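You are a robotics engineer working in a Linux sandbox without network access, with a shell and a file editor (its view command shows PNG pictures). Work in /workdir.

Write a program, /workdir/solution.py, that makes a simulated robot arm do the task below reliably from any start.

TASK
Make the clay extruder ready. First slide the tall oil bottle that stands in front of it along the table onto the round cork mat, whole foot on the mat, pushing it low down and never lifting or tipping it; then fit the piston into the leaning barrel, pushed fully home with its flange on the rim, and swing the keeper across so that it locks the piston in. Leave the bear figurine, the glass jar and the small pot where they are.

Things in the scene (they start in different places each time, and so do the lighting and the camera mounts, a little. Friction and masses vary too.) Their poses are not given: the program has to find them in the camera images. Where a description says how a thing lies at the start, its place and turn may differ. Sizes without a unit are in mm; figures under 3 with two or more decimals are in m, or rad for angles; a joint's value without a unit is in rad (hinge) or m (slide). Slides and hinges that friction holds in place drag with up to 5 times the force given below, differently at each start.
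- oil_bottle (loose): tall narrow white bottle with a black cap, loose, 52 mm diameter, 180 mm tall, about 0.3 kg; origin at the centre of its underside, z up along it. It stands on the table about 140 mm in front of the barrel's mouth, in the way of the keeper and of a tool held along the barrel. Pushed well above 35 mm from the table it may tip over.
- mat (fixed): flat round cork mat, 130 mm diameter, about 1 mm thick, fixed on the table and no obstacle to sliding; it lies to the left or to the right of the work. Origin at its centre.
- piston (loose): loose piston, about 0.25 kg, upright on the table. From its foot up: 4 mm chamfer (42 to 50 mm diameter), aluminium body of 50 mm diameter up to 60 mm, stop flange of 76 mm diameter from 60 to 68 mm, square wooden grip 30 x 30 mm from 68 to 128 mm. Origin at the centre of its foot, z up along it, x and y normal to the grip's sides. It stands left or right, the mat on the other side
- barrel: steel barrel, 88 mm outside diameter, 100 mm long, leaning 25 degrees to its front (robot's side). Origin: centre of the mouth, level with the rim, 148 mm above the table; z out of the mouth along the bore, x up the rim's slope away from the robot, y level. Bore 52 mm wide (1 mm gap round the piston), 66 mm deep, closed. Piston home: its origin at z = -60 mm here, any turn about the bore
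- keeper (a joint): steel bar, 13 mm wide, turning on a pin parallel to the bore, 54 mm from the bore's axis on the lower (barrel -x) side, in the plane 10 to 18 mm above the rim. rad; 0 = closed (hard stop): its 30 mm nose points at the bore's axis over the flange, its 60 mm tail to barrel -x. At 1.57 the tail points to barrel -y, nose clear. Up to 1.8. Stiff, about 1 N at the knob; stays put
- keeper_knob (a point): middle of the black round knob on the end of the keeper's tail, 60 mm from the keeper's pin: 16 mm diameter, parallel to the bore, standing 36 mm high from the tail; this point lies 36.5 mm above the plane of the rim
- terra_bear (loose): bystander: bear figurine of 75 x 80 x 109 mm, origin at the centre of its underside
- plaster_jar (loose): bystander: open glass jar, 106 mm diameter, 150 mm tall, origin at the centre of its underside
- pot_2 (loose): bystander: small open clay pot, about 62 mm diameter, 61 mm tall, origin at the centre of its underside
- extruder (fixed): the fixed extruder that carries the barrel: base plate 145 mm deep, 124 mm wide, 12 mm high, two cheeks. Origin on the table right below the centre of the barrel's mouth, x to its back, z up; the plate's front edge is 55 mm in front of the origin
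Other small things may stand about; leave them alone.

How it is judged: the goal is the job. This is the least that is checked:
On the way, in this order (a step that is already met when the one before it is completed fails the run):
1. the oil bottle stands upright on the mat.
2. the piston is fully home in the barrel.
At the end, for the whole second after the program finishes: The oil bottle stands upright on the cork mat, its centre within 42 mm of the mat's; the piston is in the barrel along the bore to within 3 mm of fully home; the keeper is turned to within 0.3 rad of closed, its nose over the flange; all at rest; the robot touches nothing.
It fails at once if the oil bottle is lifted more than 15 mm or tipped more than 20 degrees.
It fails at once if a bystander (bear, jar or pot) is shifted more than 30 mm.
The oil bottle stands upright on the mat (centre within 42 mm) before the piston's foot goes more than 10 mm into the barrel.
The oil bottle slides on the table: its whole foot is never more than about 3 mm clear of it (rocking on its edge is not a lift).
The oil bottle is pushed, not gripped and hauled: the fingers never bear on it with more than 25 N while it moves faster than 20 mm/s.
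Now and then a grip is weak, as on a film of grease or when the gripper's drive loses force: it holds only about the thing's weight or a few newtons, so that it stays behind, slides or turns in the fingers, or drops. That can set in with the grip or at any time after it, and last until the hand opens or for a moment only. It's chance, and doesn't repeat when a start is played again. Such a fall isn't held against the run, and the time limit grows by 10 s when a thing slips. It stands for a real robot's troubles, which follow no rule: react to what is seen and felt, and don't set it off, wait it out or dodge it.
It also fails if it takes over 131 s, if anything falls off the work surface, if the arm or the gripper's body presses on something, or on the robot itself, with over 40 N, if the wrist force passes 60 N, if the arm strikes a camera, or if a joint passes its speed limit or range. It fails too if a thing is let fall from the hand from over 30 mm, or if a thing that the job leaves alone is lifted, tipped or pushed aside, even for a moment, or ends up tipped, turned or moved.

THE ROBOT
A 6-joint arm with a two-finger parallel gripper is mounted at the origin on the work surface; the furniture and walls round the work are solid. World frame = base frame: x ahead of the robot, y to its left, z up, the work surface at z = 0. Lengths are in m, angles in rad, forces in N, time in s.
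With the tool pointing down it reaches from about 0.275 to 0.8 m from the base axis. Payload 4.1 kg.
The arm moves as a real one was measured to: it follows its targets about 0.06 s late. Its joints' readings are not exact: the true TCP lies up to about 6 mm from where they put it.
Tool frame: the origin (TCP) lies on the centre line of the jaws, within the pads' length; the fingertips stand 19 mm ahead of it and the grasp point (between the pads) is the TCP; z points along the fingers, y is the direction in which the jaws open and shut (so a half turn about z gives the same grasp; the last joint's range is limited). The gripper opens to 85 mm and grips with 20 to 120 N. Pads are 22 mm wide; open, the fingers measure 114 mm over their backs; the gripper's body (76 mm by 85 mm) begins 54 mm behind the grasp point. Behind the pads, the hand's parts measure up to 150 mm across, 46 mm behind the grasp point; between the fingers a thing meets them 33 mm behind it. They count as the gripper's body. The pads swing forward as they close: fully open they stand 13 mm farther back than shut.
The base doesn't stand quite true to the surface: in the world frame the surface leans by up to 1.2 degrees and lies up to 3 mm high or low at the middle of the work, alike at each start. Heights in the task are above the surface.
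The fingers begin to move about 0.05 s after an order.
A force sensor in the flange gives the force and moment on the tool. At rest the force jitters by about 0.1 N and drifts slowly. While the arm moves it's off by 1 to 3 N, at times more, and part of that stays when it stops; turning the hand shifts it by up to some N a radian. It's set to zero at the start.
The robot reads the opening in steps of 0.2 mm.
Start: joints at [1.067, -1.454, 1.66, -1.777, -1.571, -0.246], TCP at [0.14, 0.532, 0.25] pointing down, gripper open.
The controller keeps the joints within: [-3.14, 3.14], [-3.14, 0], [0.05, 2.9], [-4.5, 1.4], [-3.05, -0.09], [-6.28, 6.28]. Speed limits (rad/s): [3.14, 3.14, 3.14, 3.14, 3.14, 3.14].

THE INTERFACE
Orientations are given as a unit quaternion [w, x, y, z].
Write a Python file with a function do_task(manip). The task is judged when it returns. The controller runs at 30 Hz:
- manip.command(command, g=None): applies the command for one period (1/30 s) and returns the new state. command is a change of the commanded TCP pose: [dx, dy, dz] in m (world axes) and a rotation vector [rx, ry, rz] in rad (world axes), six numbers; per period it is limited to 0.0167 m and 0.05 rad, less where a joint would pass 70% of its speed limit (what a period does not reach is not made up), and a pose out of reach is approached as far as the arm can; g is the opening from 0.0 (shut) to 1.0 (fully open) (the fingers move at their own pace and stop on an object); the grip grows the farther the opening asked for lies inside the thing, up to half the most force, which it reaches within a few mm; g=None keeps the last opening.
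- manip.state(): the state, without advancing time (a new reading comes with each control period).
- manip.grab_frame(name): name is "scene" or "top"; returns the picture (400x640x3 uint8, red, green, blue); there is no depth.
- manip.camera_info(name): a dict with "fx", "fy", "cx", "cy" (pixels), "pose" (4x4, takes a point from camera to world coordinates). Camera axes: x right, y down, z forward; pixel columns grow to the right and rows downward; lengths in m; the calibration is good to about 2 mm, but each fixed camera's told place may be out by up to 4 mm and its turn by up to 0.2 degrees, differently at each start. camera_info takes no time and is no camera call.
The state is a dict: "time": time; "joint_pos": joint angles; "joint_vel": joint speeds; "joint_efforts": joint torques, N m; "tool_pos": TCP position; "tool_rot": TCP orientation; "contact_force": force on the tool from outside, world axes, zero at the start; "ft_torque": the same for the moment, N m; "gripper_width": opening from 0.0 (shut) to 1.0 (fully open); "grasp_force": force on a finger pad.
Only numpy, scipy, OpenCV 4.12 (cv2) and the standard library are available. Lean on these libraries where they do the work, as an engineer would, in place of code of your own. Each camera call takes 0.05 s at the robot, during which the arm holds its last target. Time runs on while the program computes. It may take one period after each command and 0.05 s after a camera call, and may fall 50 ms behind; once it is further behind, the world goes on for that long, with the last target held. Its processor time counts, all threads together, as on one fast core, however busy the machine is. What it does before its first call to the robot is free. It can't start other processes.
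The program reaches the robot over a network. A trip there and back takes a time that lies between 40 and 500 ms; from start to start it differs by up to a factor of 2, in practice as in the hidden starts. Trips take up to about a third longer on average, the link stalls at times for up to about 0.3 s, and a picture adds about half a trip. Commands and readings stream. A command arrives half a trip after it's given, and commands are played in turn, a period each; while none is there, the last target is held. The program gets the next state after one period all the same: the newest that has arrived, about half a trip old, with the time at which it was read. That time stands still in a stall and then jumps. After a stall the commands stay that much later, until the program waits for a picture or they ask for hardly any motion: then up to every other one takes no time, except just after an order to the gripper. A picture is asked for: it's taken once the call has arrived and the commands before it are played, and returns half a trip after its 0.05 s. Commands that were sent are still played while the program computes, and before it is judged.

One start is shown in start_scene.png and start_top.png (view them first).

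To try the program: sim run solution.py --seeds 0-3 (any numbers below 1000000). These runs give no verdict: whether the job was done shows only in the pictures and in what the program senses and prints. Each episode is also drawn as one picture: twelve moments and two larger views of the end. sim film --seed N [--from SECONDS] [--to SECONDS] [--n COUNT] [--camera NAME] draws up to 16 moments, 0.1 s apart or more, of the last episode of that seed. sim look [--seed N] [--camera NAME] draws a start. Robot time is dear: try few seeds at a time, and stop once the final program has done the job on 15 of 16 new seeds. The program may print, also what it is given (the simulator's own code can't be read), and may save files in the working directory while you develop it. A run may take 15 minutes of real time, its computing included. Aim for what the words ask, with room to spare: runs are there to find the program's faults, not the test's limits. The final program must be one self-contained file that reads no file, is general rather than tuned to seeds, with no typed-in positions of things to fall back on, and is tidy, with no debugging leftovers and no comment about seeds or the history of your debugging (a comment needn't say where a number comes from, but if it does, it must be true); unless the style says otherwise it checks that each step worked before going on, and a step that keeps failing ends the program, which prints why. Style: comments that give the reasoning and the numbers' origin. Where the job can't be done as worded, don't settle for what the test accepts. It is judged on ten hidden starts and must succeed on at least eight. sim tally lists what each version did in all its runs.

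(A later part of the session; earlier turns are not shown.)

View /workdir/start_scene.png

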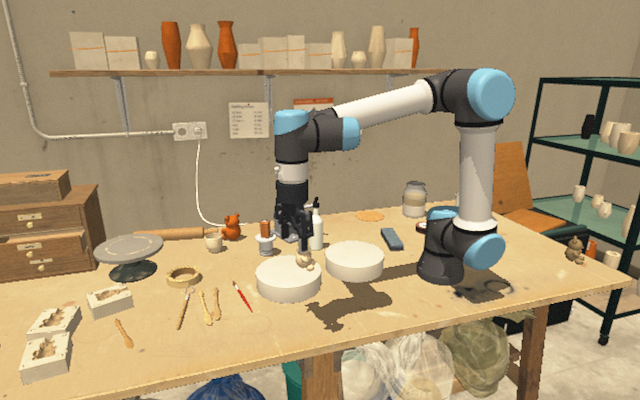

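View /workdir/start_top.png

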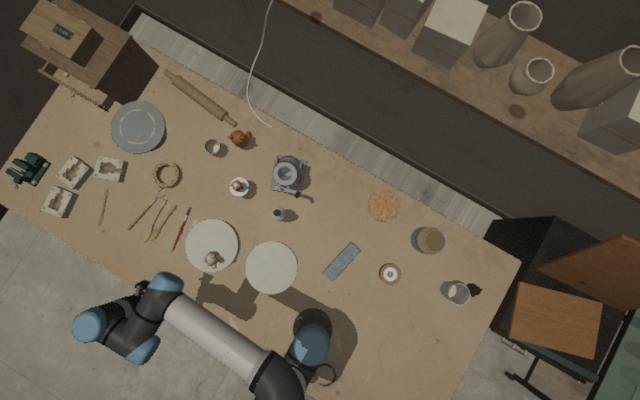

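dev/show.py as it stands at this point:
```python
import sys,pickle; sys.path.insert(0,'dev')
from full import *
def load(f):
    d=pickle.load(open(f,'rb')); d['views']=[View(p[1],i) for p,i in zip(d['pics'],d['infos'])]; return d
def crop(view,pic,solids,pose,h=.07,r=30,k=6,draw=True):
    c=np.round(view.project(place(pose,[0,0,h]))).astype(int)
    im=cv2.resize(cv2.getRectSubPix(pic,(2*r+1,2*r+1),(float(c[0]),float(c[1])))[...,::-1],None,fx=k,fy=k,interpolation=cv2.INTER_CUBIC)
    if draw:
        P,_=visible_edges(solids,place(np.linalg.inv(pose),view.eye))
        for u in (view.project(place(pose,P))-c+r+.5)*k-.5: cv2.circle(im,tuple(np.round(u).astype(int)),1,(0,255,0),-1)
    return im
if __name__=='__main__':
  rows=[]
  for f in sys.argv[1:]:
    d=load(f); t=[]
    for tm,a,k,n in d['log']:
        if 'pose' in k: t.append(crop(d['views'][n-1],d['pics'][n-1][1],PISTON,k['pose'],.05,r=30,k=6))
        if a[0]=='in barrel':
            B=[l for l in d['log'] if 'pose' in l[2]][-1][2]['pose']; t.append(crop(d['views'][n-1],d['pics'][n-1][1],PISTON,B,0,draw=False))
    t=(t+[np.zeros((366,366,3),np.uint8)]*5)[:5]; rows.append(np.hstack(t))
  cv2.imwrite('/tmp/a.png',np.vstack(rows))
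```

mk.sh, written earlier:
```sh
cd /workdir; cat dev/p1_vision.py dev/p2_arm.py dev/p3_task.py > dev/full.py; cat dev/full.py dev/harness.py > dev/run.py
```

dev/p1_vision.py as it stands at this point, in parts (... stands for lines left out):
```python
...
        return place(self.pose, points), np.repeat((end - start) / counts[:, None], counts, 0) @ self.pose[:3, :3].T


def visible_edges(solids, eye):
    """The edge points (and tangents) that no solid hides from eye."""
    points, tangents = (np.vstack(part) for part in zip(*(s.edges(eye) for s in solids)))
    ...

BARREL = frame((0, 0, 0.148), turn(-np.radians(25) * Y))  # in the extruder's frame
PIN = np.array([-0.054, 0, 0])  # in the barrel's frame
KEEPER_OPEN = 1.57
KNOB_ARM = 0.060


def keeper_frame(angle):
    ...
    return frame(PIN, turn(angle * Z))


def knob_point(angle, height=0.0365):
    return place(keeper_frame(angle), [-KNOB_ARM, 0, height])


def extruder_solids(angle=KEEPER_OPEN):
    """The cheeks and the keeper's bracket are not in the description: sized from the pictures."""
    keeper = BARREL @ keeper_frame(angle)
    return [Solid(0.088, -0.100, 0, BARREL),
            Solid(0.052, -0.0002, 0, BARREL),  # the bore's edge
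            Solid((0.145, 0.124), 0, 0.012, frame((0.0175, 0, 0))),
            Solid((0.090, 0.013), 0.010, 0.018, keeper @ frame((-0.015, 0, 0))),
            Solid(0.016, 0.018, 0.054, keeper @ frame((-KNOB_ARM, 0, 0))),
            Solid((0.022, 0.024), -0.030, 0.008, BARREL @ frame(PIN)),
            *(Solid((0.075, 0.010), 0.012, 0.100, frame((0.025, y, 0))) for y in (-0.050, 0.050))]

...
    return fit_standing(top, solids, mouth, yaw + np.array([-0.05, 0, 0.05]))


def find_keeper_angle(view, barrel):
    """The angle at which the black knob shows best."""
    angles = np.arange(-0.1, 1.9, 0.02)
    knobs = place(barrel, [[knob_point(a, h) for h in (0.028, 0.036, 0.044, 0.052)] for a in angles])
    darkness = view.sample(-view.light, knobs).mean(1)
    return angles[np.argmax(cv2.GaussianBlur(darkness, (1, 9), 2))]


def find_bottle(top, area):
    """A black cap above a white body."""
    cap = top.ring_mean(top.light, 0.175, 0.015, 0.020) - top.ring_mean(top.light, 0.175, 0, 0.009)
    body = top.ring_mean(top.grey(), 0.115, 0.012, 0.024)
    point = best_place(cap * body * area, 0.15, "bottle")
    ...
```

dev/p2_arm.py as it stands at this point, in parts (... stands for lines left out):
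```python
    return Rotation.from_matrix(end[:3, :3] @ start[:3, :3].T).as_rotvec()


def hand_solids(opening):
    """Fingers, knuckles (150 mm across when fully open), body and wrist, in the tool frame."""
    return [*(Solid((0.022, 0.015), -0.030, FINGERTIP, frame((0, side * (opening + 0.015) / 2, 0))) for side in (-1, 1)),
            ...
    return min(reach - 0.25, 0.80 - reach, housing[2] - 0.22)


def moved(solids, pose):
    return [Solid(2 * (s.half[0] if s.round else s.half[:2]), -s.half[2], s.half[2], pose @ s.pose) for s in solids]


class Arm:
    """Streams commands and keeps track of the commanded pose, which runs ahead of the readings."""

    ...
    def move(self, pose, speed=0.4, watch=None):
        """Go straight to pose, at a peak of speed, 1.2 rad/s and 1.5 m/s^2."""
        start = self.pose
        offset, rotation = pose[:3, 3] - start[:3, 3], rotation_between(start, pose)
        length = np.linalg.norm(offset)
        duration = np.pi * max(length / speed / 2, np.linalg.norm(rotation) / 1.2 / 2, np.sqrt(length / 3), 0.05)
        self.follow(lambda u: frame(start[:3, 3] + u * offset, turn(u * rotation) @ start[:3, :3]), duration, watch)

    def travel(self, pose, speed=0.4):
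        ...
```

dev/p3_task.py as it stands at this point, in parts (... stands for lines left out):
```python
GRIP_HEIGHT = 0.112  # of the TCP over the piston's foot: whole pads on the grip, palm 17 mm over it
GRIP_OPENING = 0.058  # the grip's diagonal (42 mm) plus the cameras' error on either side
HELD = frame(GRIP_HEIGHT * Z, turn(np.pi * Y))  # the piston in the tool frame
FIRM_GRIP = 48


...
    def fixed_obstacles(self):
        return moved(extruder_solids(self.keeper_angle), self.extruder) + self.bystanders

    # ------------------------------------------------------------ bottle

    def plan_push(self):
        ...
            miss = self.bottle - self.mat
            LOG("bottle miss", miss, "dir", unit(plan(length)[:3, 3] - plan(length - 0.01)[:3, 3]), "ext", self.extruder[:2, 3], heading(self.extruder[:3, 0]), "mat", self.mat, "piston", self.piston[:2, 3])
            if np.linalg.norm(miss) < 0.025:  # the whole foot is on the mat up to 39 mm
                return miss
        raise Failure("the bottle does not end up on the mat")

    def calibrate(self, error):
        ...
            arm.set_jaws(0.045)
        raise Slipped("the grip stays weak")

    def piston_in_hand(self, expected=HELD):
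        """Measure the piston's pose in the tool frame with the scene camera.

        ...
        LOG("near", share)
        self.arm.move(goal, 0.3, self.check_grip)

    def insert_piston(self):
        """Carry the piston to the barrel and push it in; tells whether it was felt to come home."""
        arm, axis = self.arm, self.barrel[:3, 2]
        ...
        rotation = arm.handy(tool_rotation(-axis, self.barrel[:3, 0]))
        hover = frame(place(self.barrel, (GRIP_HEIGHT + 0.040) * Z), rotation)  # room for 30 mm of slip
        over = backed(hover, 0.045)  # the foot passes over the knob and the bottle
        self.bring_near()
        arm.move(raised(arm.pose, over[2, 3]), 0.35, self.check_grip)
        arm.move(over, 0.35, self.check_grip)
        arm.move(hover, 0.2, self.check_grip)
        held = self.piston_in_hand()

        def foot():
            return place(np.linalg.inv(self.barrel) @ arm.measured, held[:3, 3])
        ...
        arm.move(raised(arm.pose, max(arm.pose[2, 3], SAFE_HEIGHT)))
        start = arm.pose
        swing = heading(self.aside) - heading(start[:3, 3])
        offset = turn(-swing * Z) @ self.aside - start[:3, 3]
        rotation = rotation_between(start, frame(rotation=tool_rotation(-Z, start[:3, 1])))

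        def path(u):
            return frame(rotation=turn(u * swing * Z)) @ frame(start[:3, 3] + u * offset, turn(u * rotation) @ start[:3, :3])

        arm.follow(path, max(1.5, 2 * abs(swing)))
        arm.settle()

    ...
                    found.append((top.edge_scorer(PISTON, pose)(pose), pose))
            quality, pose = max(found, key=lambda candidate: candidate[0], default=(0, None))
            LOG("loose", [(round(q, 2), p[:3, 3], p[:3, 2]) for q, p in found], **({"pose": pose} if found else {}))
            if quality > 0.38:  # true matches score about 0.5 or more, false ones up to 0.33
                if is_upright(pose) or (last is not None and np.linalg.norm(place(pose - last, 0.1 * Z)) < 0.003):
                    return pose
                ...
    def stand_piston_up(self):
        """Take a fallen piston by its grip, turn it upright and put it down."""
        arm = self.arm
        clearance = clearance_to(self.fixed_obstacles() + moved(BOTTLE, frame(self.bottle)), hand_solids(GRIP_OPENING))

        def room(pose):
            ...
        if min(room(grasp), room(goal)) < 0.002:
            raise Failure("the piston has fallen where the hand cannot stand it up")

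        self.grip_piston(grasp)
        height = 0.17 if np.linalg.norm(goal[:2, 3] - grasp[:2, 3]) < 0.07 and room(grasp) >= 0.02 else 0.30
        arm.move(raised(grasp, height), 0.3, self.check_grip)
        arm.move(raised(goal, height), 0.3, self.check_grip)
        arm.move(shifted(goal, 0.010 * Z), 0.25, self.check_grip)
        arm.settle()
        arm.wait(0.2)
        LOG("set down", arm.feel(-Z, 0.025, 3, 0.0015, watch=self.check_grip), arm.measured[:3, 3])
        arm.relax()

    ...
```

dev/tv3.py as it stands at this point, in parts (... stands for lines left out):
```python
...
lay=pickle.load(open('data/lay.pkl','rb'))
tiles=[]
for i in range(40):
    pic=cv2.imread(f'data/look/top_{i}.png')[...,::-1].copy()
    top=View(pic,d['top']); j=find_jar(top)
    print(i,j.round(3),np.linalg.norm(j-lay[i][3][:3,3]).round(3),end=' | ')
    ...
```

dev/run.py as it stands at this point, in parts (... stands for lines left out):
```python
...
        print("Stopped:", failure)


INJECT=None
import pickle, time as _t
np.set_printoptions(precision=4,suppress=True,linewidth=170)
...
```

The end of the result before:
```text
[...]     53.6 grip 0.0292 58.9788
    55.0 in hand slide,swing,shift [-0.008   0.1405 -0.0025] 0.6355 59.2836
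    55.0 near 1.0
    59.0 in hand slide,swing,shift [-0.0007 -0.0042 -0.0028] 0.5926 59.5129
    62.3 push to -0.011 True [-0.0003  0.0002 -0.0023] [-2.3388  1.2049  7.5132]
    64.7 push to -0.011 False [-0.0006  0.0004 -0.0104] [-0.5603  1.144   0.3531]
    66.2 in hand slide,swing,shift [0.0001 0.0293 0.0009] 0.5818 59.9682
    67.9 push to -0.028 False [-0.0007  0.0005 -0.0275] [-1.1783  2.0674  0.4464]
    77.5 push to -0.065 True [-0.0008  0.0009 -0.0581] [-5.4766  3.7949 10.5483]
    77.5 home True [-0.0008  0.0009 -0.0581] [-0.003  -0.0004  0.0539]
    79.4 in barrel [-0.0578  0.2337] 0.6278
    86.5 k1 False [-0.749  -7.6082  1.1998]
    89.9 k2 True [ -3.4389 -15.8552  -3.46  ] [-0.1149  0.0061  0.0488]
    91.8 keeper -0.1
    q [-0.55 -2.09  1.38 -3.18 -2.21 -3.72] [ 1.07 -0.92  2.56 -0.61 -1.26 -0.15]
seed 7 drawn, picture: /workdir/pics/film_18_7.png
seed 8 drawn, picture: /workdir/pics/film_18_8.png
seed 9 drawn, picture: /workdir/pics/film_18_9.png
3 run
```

View /workdir/pics/film_18_8.png

View /workdir/pics/film_18_9.png

```bash
cd /workdir; python3 dev/show.py data/r_5561553116.pkl data/r_5562201189.pkl; python3 - <<'E'
import sys;sys.path.insert(0,'dev')
from show import *
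t=[]
for f in ('data/r_5561553116.pkl','data/r_5562201189.pkl'):
    d=load(f); e=find_extruder(d['views'][0]); e=shifted(e,-[l for l in d['log'] if l[1][0]=='bottle miss'][0][1][1])
    t.append(crop(d['views'][-1],d['pics'][-1][1],extruder_solids(0)[3:5],e,.15,r=35,k=6))
d=load('data/r_5561549542.pkl');e=find_extruder(d['views'][0])
t.append(crop(d['views'][-1],d['pics'][-1][1],PISTON,e,.1,r=35,k=6,draw=False));t.append(crop(d['views'][4],d['pics'][4][1],PISTON,e,.1,r=35,k=6,draw=False))
cv2.imwrite('/tmp/a.png',np.vstack([cv2.imread('/tmp/a.png')[:,:1704],np.hstack(t)]))
E
```

View /tmp/a.png

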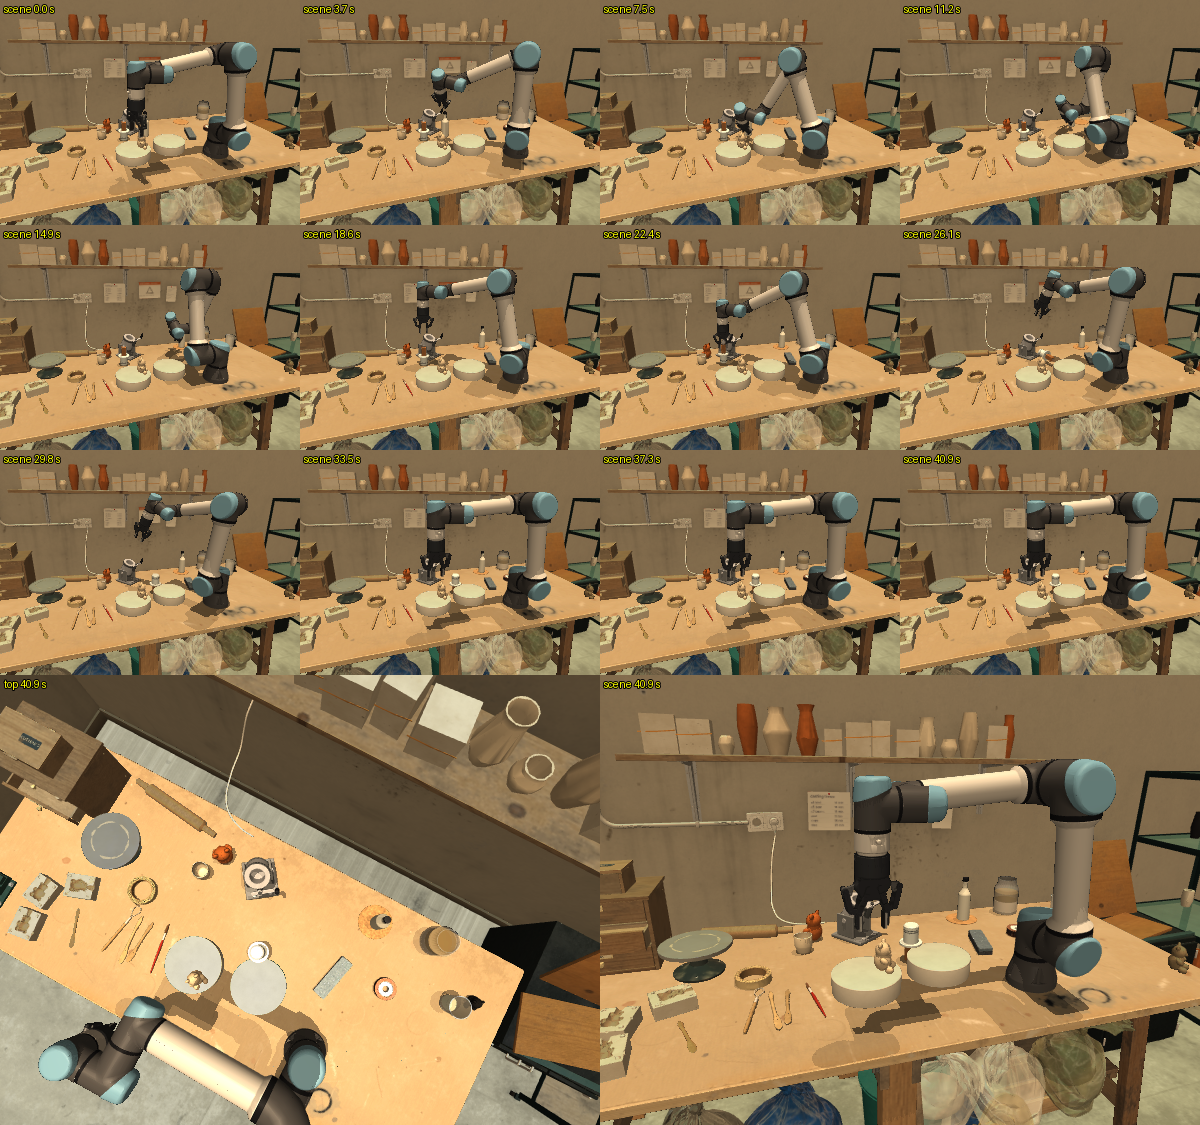

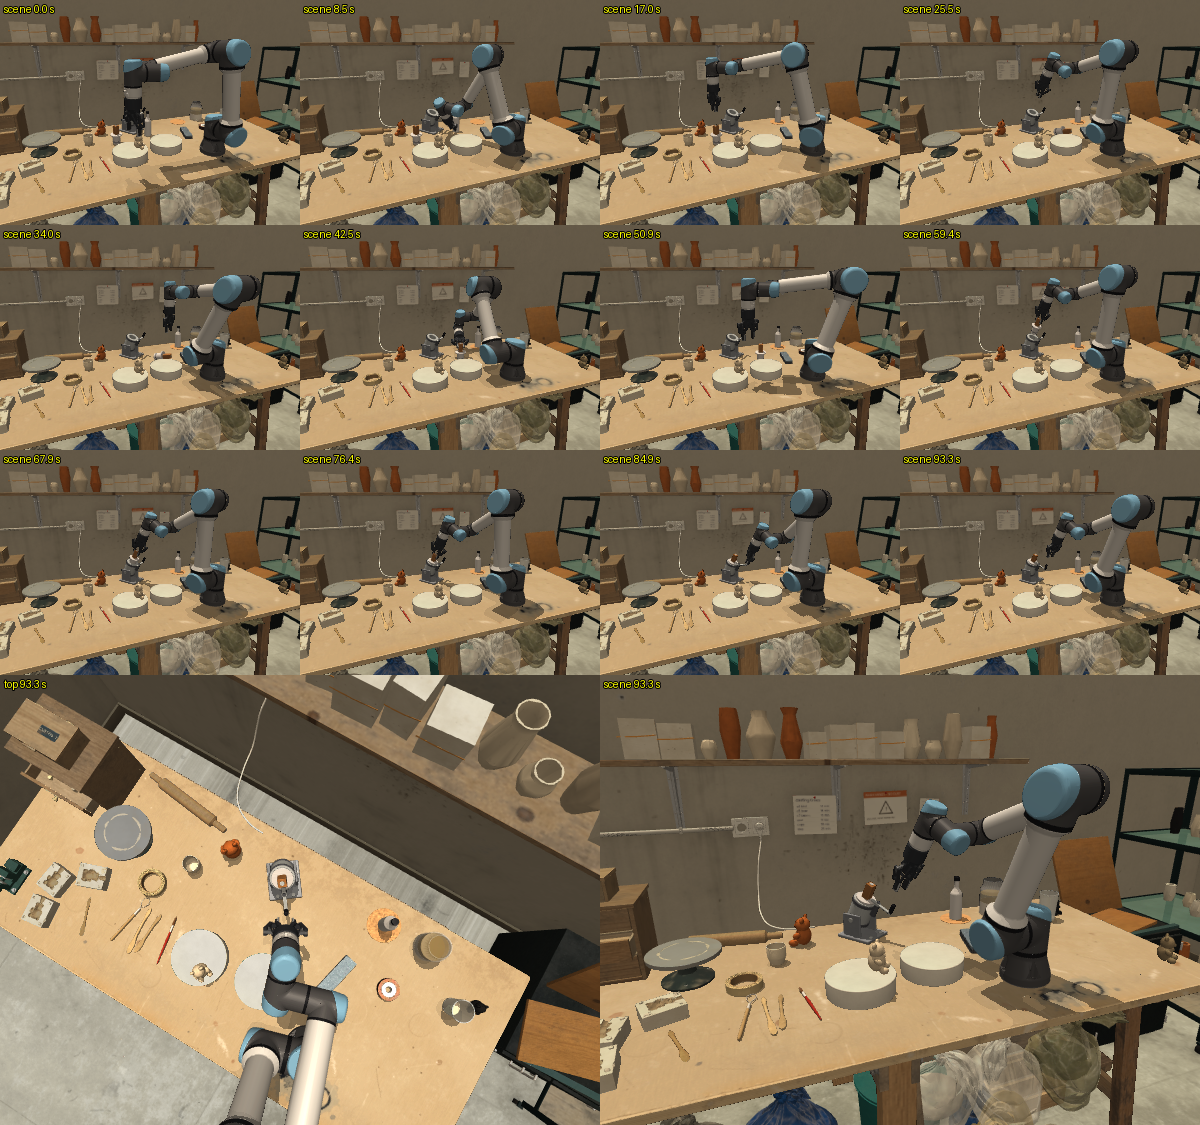

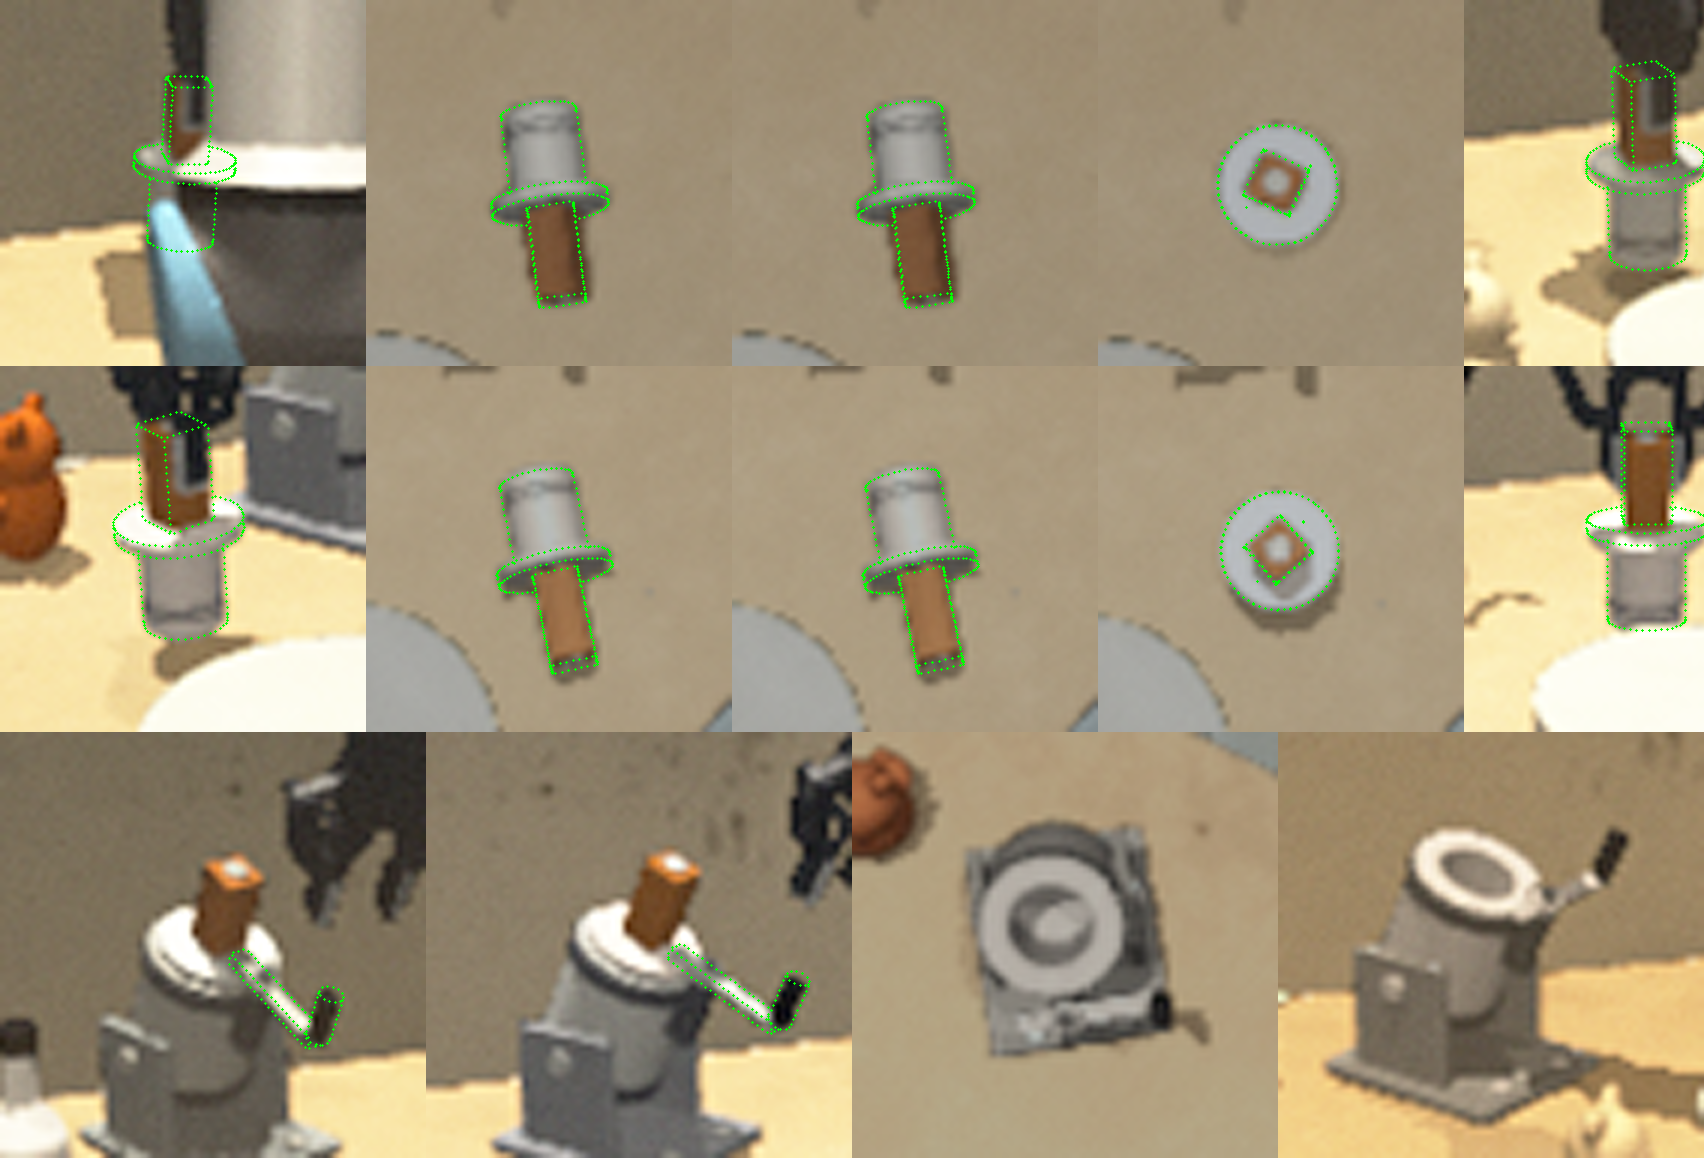

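```bash
cd /workdir; python3 - <<'E'
s=open('dev/p1_vision.py').read()
s=s.replace('''def extruder_solids(angle=KEEPER_OPEN):
    """The cheeks and the keeper's bracket are not in the description: sized from the pictures."""
    keeper = BARREL @ keeper_frame(angle)
''','''def extruder_solids(angle=KEEPER_OPEN):
    """The cheeks and the keeper's bracket are not in the description: sized from the pictures."""
''').replace('''            Solid((0.090, 0.013), 0.010, 0.018, keeper @ frame((-0.015, 0, 0))),
            Solid(0.016, 0.018, 0.054, keeper @ frame((-KNOB_ARM, 0, 0))),
''','''            *moved(KEEPER, BARREL @ keeper_frame(angle)),
''').replace('''KEEPER_OPEN = 1.57
KNOB_ARM = 0.060
''','''KEEPER_OPEN = 1.7  # about where it starts
KNOB_ARM = 0.060
KEEPER = [Solid((0.090, 0.013), 0.010, 0.018, frame((-0.015, 0, 0))),
          Solid(0.016, 0.018, 0.054, frame((-KNOB_ARM, 0, 0)))]
''')
a=s.index("def knob_point");b=s.index("def extruder_solids"); s=s[:a]+s[b:]
a=s.index("def find_keeper_angle");b=s.index("def find_bottle")
s=s[:a]+'''def find_keeper_angle(view, barrel):
    """Roughly the angle at which the black knob shows best, then refined on the edges."""
    def pose_of(angle):
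        return barrel @ keeper_frame(np.sum(angle))

    knob = [(-KNOB_ARM, 0, height) for height in np.linspace(0.020, 0.052, 5)]
    guess = min(np.arange(0, 1.81, 0.05), key=lambda angle: view.sample(view.light, place(pose_of(angle), knob)).mean())
    return fit(view, KEEPER, pose_of, [guess], [0.05])[0][0]


'''+s[b:]
s=s.replace('''def visible_edges(''','''def moved(solids, pose):
    return [Solid(2 * (s.half[0] if s.round else s.half[:2]), -s.half[2], s.half[2], pose @ s.pose) for s in solids]


def visible_edges(''')
open('dev/p1_vision.py','w').write(s)

s=open('dev/p2_arm.py').read()
a=s.index("def moved(");b=s.index("class Arm"); s=s[:a]+s[b:]
s=s.replace('''def hand_solids''','''def between(start, end, share):
    """The pose that share of the straight way from start to end."""
    return frame(start[:3, 3] + share * (end - start)[:3, 3], turn(share * rotation_between(start, end)) @ start[:3, :3])


def hand_solids''')
s=s.replace('''        offset, rotation = pose[:3, 3] - start[:3, 3], rotation_between(start, pose)
        length = np.linalg.norm(offset)
        duration = np.pi * max(length / speed / 2, np.linalg.norm(rotation) / 1.2 / 2, np.sqrt(length / 3), 0.05)
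        self.follow(lambda u: frame(start[:3, 3] + u * offset, turn(u * rotation) @ start[:3, :3]), duration, watch)''','''        length, angle = np.linalg.norm((pose - start)[:3, 3]), np.linalg.norm(rotation_between(start, pose))
        duration = np.pi * max(length / speed / 2, angle / 1.2 / 2, np.sqrt(length / 1.5 / 2), 0.05)
        self.follow(lambda u: between(start, pose, u), duration, watch)''')
open('dev/p2_arm.py','w').write(s)

s=open('dev/p3_task.py').read()
a=s.index("    def piston_in_hand");b=s.index("    def insert_piston")
s=s[:a]+'''    def piston_in_hand(self, expected=HELD, may_swing=False):
        """Measure the piston's pose in the tool frame with the scene camera.

        Between the pads it can slide and swing. A shift across the line of sight takes up what
        is left of the errors of camera and arm.
        """
        self.arm.settle()
        scene, tool = self.look("scene"), self.arm.measured
        self.check_grip()
        across = unit(np.cross(tool[:3, 3] - scene.eye, (tool @ expected)[:3, 2]))

        def pose_of(parameters):
            slide, shift, *swing = parameters
            return shifted(tool @ frame(rotation=turn(sum(swing) * Y)) @ expected @ frame(-slide * Z), shift * across)

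        def search(*ranges):
            score = scene.edge_scorer(PISTON, tool @ expected, side_view_edges)
            guess = max(product(*ranges), key=lambda parameters: score(pose_of(parameters)))
            return fit(scene, PISTON, pose_of, guess, (0.002, 0.002, 0.03)[:len(ranges)], side_view_edges)

        slides, shifts = np.arange(-6, 12) * 0.003, np.arange(-2, 3) * 0.003
        found, quality = search(slides, shifts)
        if may_swing:
            swung, swung_quality = search(slides, shifts, np.arange(-4, 5) * 0.06)
            if abs(swung[2]) > 0.07 and swung_quality > quality + 0.02:  # a sound grip shows up to 0.05 rad
                found, quality = swung, swung_quality
        LOG("in hand slide,shift,swing", found, quality, self.arm.state["grasp_force"], pose=pose_of(found))
        if quality < 0.5:  # a clear view scores about 0.6: the arm is in the way
            return expected
        if -0.006 < found[0] < 0.003:  # the fit's scatter with a sound grip
            found[0] = 0
        return np.linalg.inv(tool) @ pose_of(found)

    def pick_piston(self):
        """Lift it a little and bring it near the extruder; if it is not held well, put it down again."""
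        arm = self.arm
        self.grip_piston(self.grasp_pose())
        arm.move(shifted(arm.pose, LIFT * Z), 0.06, self.check_grip)
        slide = self.piston_in_hand()[2, 3] - GRIP_HEIGHT
        if slide < 0.007 and arm.state["grasp_force"] > FIRM_GRIP:
            self.bring_near()
        if slide >= 0.007 or arm.state["grasp_force"] <= FIRM_GRIP:
            arm.settle()
            arm.feel(-Z, max(LIFT - slide, 0.002), 3, watch=self.check_grip)
            raise Slipped("the piston slides in the fingers")

    def bring_near(self):
        """Carry the piston low towards the front of the extruder, as far as there is room.

        Were it to drop from high up near the table's edge, it could go over it.
        """
        clearance = clearance_to(self.obstacles(), hand_solids(0.030) + moved(PISTON, HELD))
        start = goal = self.arm.pose
        for share in np.linspace(0.1, 1, 10):
            pose = shifted(start, share * (self.front - start[:3, 3]) * [1, 1, 0])
            if clearance([pose]) < 0.015:
                break
            goal = pose
        LOG("near", share)
        self.arm.move(goal, 0.3, self.check_grip)

'''+s[b:]
s=s.replace("        self.bring_near()\n        arm.move(raised(arm.pose, over","        arm.move(raised(arm.pose, over").replace("        held = self.piston_in_hand()\n","        held = self.piston_in_hand(may_swing=True)\n")
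s=s.replace("FIRM_GRIP = 48","FIRM_GRIP = 48  # N on a pad; a sound grip reads 57 to 61\nLIFT = 0.018  # enough to see whether the piston has come along, and harmless if it drops")
s=s.replace('''    # ------------------------------------------------------------ bottle''','''    def obstacles(self):
        return self.fixed_obstacles() + moved(BOTTLE, frame(self.bottle))

    # ------------------------------------------------------------ bottle''')
s=s.replace("clearance_to(self.fixed_obstacles() + moved(BOTTLE, frame(self.bottle)), hand_solids(GRIP_OPENING))","clearance_to(self.obstacles(), hand_solids(GRIP_OPENING))")
s=s.replace('''        height = 0.17 if np.linalg.norm(goal[:2, 3] - grasp[:2, 3]) < 0.07 and room(grasp) >= 0.02 else 0.30
''','')
s=s.replace('''        self.grip_piston(grasp)
        arm.move(raised(grasp''','''        # Turn it low over the table if there is room, else above everything.
        loaded = clearance_to(self.obstacles(), hand_solids(0.030) + moved(PISTON, np.linalg.inv(grasp) @ self.piston))
        height = 0.15 if loaded([raised(between(grasp, goal, u), 0.15) for u in np.linspace(0, 1, 9)]) > 0.015 else 0.31
        self.grip_piston(grasp)
        arm.move(raised(grasp''').replace("arm.feel(-Z, 0.025, 3, 0.0015, watch","arm.feel(-Z, 0.025, 3, watch")
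s=s.replace("0.17, 0.17","")
s=s.replace('''        offset = turn(-swing * Z) @ self.aside - start[:3, 3]
        rotation = rotation_between(start, frame(rotation=tool_rotation(-Z, start[:3, 1])))

        def path(u):
            return frame(rotation=turn(u * swing * Z)) @ frame(start[:3, 3] + u * offset, turn(u * rotation) @ start[:3, :3])

        arm.follow(path, max(1.5, 2 * abs(swing)))''','''        end = frame(turn(-swing * Z) @ self.aside, tool_rotation(-Z, start[:3, 1]))
        arm.follow(lambda u: frame(rotation=turn(u * swing * Z)) @ between(start, end, u), max(1.5, 2 * abs(swing)))''')
s=s.replace("                return miss\n","                return miss * (np.linalg.norm(miss) < 0.014)  # more is not the camera's doing\n")
s=s.replace("if quality > 0.38:  # true matches score about 0.5 or more, false ones up to 0.33","if quality > 0.42:  # true matches scored 0.57 or more, false ones up to 0.37")
open('dev/p3_task.py','w').write(s)
E
sh dev/mk.sh; cat > dev/tk.py <<'E'
from show import *
import glob
for f in sorted(glob.glob('data/r_*')):
    d=load(f)
    if not any(l[1][0]=='keeper' for l in d['log']): continue
    e=find_extruder(d['views'][0]); e2=shifted(e,-[l for l in d['log'] if l[1][0]=='bottle miss'][0][1][1])
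    n=[l for l in d['log'] if l[1][0]=='in barrel'][0][3]-1
    print(f,np.round([heading(e[:3,0]),find_keeper_angle(d['views'][0],e@BARREL),find_keeper_angle(d['views'][n],e2@BARREL),find_keeper_angle(d['views'][-1],e2@BARREL)],2))
d=pickle.load(open(sorted(glob.glob('data/p_*'))[0],'rb'))
R=[]
for i in range(40):
    top=View(cv2.imread(f'data/look/top_{i}.png')[...,::-1].copy(),d['top']); e=find_extruder(top); p=find_standing_piston(top)
    R.append([find_keeper_angle(top,e@BARREL),top.edge_scorer(PISTON,p)(p),*find_bear(top)[:2]])
np.set_printoptions(precision=2,linewidth=220);print(np.array(R).T)
E
python3 dev/tk.py
sed 's/^INJECT=None/INJECT=(2,45,14)/' dev/run.py > dev/inj.py; sim run dev/inj.py --seeds 10; sed 's/^INJECT=None/INJECT=(1,95,3)/' dev/run.py > dev/inj.py; sim run dev/inj.py --seeds 11
```

```text
data/r_4973180783.pkl [-0.22  1.66  1.64  0.06]
data/r_5109763412.pkl [0.04 1.61 1.62 0.01]
data/r_5110564968.pkl [-0.07  1.54  1.54  0.07]
data/r_5110619944.pkl [-0.12  1.56  1.58  0.08]
data/r_5110653310.pkl [-0.19  1.61  1.64  0.05]
data/r_5561553116.pkl [-0.11  1.6   1.61 -0.  ]
data/r_5562201189.pkl [0.12 1.69 1.69 0.03]
[[1.74 1.63 1.7  1.64 1.64 1.65 1.56 1.6  1.66 1.7  1.59 1.6  1.7  1.5  1.62 1.63 1.72 1.62 1.69 1.66 1.64 1.71 1.74 1.72 1.68 1.66 1.75 1.6  1.63 1.7  1.74 1.69 1.58 1.61 1.51 1.74 1.69 1.62 1.66 1.71]
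 [0.66 0.61 0.63 0.64 0.67 0.68 0.61 0.68 0.69 0.66 0.57 0.6  0.63 0.63 0.62 0.62 0.66 0.63 0.63 0.68 0.6  0.62 0.68 0.61 0.66 0.6  0.64 0.62 0.64 0.61 0.59 0.66 0.66 0.61 0.67 0.63 0.64 0.66 0.6  0.66]
 [0.7  0.7  0.71 0.69 0.69 0.69 0.7  0.73 0.68 0.7  0.69 0.69 0.71 0.71 0.67 0.7  0.71 0.71 0.7  0.69 0.71 0.68 0.68 0.72 0.7  0.71 0.69 0.72 0.69 0.69 0.72 0.7  0.69 0.68 0.72 0.69 0.68 0.68 0.68 0.71]
 [0.25 0.28 0.27 0.26 0.29 0.27 0.25 0.3  0.27 0.25 0.29 0.26 0.28 0.24 0.27 0.25 0.24 0.28 0.25 0.26 0.27 0.26 0.24 0.28 0.25 0.28 0.27 0.26 0.3  0.25 0.26 0.26 0.26 0.23 0.26 0.28 0.24 0.26 0.25 0.27]]
seed 10: ran (72.68 s, 0.9 s of it while the program computed)
  peaks (forces smoothed over 0.04 s; joint_speed as a share of its limit): {'wrist_N': 38.05, 'joint_speed': 0.45}
  printed:
    data/r_5788344446.pkl
    1.1 push plan 0.0265 0.0 -0.1396
    18.5 bottle miss [-0.0017 -0.0016  0.    ] dir [ 0.0798 -0.9968  0.    ] ext [0.569  0.1423] -0.1662 mat [ 0.4606 -0.2528  0.    ] piston [0.5165 0.4319]
    19.2 scene shift [ 0.003 -0.001] 0.4402
    21.4 grip 0.0292 59.3694
    23.1 in hand slide,shift,swing [-0.0029 -0.002 ] 0.5346 59.1496
    23.1 near 1.0
    27.9 in hand slide,shift,swing [-0.0029 -0.0012] 0.5057 59.2352
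    31.1 push to -0.011 True [0.0003 0.0001 0.0006] [1.611  0.9357 6.036 ]
    35.7 push to -0.011 False [ 0.0006  0.0002 -0.0109] [2.0032 0.5034 0.6955]
    36.4 in hand slide,shift,swing [ 0.0043 -0.0001] 0.4402 61.9111
    38.7 push to -0.028 False [ 0.0007  0.0003 -0.0278] [ 1.5876  0.5845 -0.2904]
    49.7 push to -0.065 True [ 0.0007  0.0006 -0.0532] [-2.1529  1.6552  7.0205]
    49.7 home False [ 0.0007  0.0006 -0.0532] [-0.0001 -0.0004  0.0588]
    51.9 in barrel [-0.061  -0.2085] 0.5282
    56.6 pressed True 0.0011
    65.3 k1 False [-0.4683 -5.5024  0.5162]
    68.9 k2 True [ -6.2217 -11.4429   4.3562] [-0.1141  0.0009  0.0469]
    71.1 keeper 0.032
    q [-0.49 -1.76  1.3  -3.23 -2.21 -2.21] [ 1.07 -1.05  2.41 -1.59 -1.57  0.37]
seed 10 drawn, picture: /workdir/pics/film_19_10.png
1 run
seed 11: ran (90.66 s, 1.91 s of it while the program computed)
  peaks (forces smoothed over 0.04 s; joint_speed as a share of its limit): {'wrist_N': 29.14, 'joint_speed': 0.56}
  printed:
    data/r_5869597648.pkl
    1.0 push plan 0.0212 0.0 -0.2618
    15.7 bottle miss [-0.0073 -0.0048  0.    ] dir [ 0.1489 -0.9888  0.    ] ext [ 0.565  -0.0154] -0.2223 mat [ 0.4649 -0.2511  0.    ] piston [0.5129 0.2577]
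    16.3 scene shift [ 0.005  -0.0032] 0.4953
    18.4 grip 0.0294 58.5439
    19.7 in hand slide,shift,swing [-0.0004 -0.0024] 0.6144 58.5449
    19.8 near 1.0
    At 23 s the piston has left the fingers; looking for it.
    29.7 loose [(np.float64(0.36), array([0.4435, 0.0546, 0.    ]), array([0., 0., 1.])), (np.float64(0.54), array([0.521 , 0.0834, 0.0238]), array([-0.9248, -0.3061,  0.2261]))]
    30.5 loose [(np.float64(0.36), array([0.4438, 0.0546, 0.    ]), array([0., 0., 1.])), (np.float64(0.53), array([0.5212, 0.0836, 0.0238]), array([-0.9231, -0.3112,  0.2261]))]
    30.6 stand up [ 0.3241  0.1093 -0.9397] 0.02 [0.4234 0.0246 0.106 ] [-0.1652 -0.8216 -0.5457] 0.02
    34.8 grip 0.0367 59.6908
    42.2 set down True [0.4233 0.0246 0.1055]
    48.2 loose [(np.float64(0.61), array([0.4259, 0.0238, 0.    ]), array([0., 0., 1.]))]
    52.4 grip 0.0295 57.6755
    53.9 in hand slide,shift,swing [-0.0008 -0.0014] 0.6362 57.9954
    53.9 near 1.0
    58.0 in hand slide,shift,swing [-0.0007 -0.0026] 0.5484 58.1478
    63.3 push to -0.011 False [-0.0005 -0.     -0.0104] [-0.3849  0.0026 -0.4985]
    63.6 in hand slide,shift,swing [ 0.0008 -0.    ] 0.4943 58.138
    65.5 push to -0.028 False [-0.0005 -0.     -0.0275] [-0.0872 -0.0585 -0.0028]
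    75.5 push to -0.065 True [-0.0001 -0.     -0.0594] [-1.1451 -0.2185  6.8115]
    75.5 home True [-0.0001 -0.     -0.0594] [-0.0018 -0.0019  0.0526]
    77.3 in barrel [-0.0583  0.2665] 0.5306
    84.5 k1 False [-1.51   -1.8364  1.7651]
    87.3 k2 True [ -3.0479 -10.2226   4.6813] [-0.1136 -0.0007  0.0479]
    89.1 keeper 0.0398
    q [-0.55 -2.06  1.56 -3.44 -2.46 -5.8 ] [ 1.07 -1.17  2.56 -1.31 -1.36 -0.25]
seed 11 drawn, picture: /workdir/pics/film_20_11.png
1 run
```

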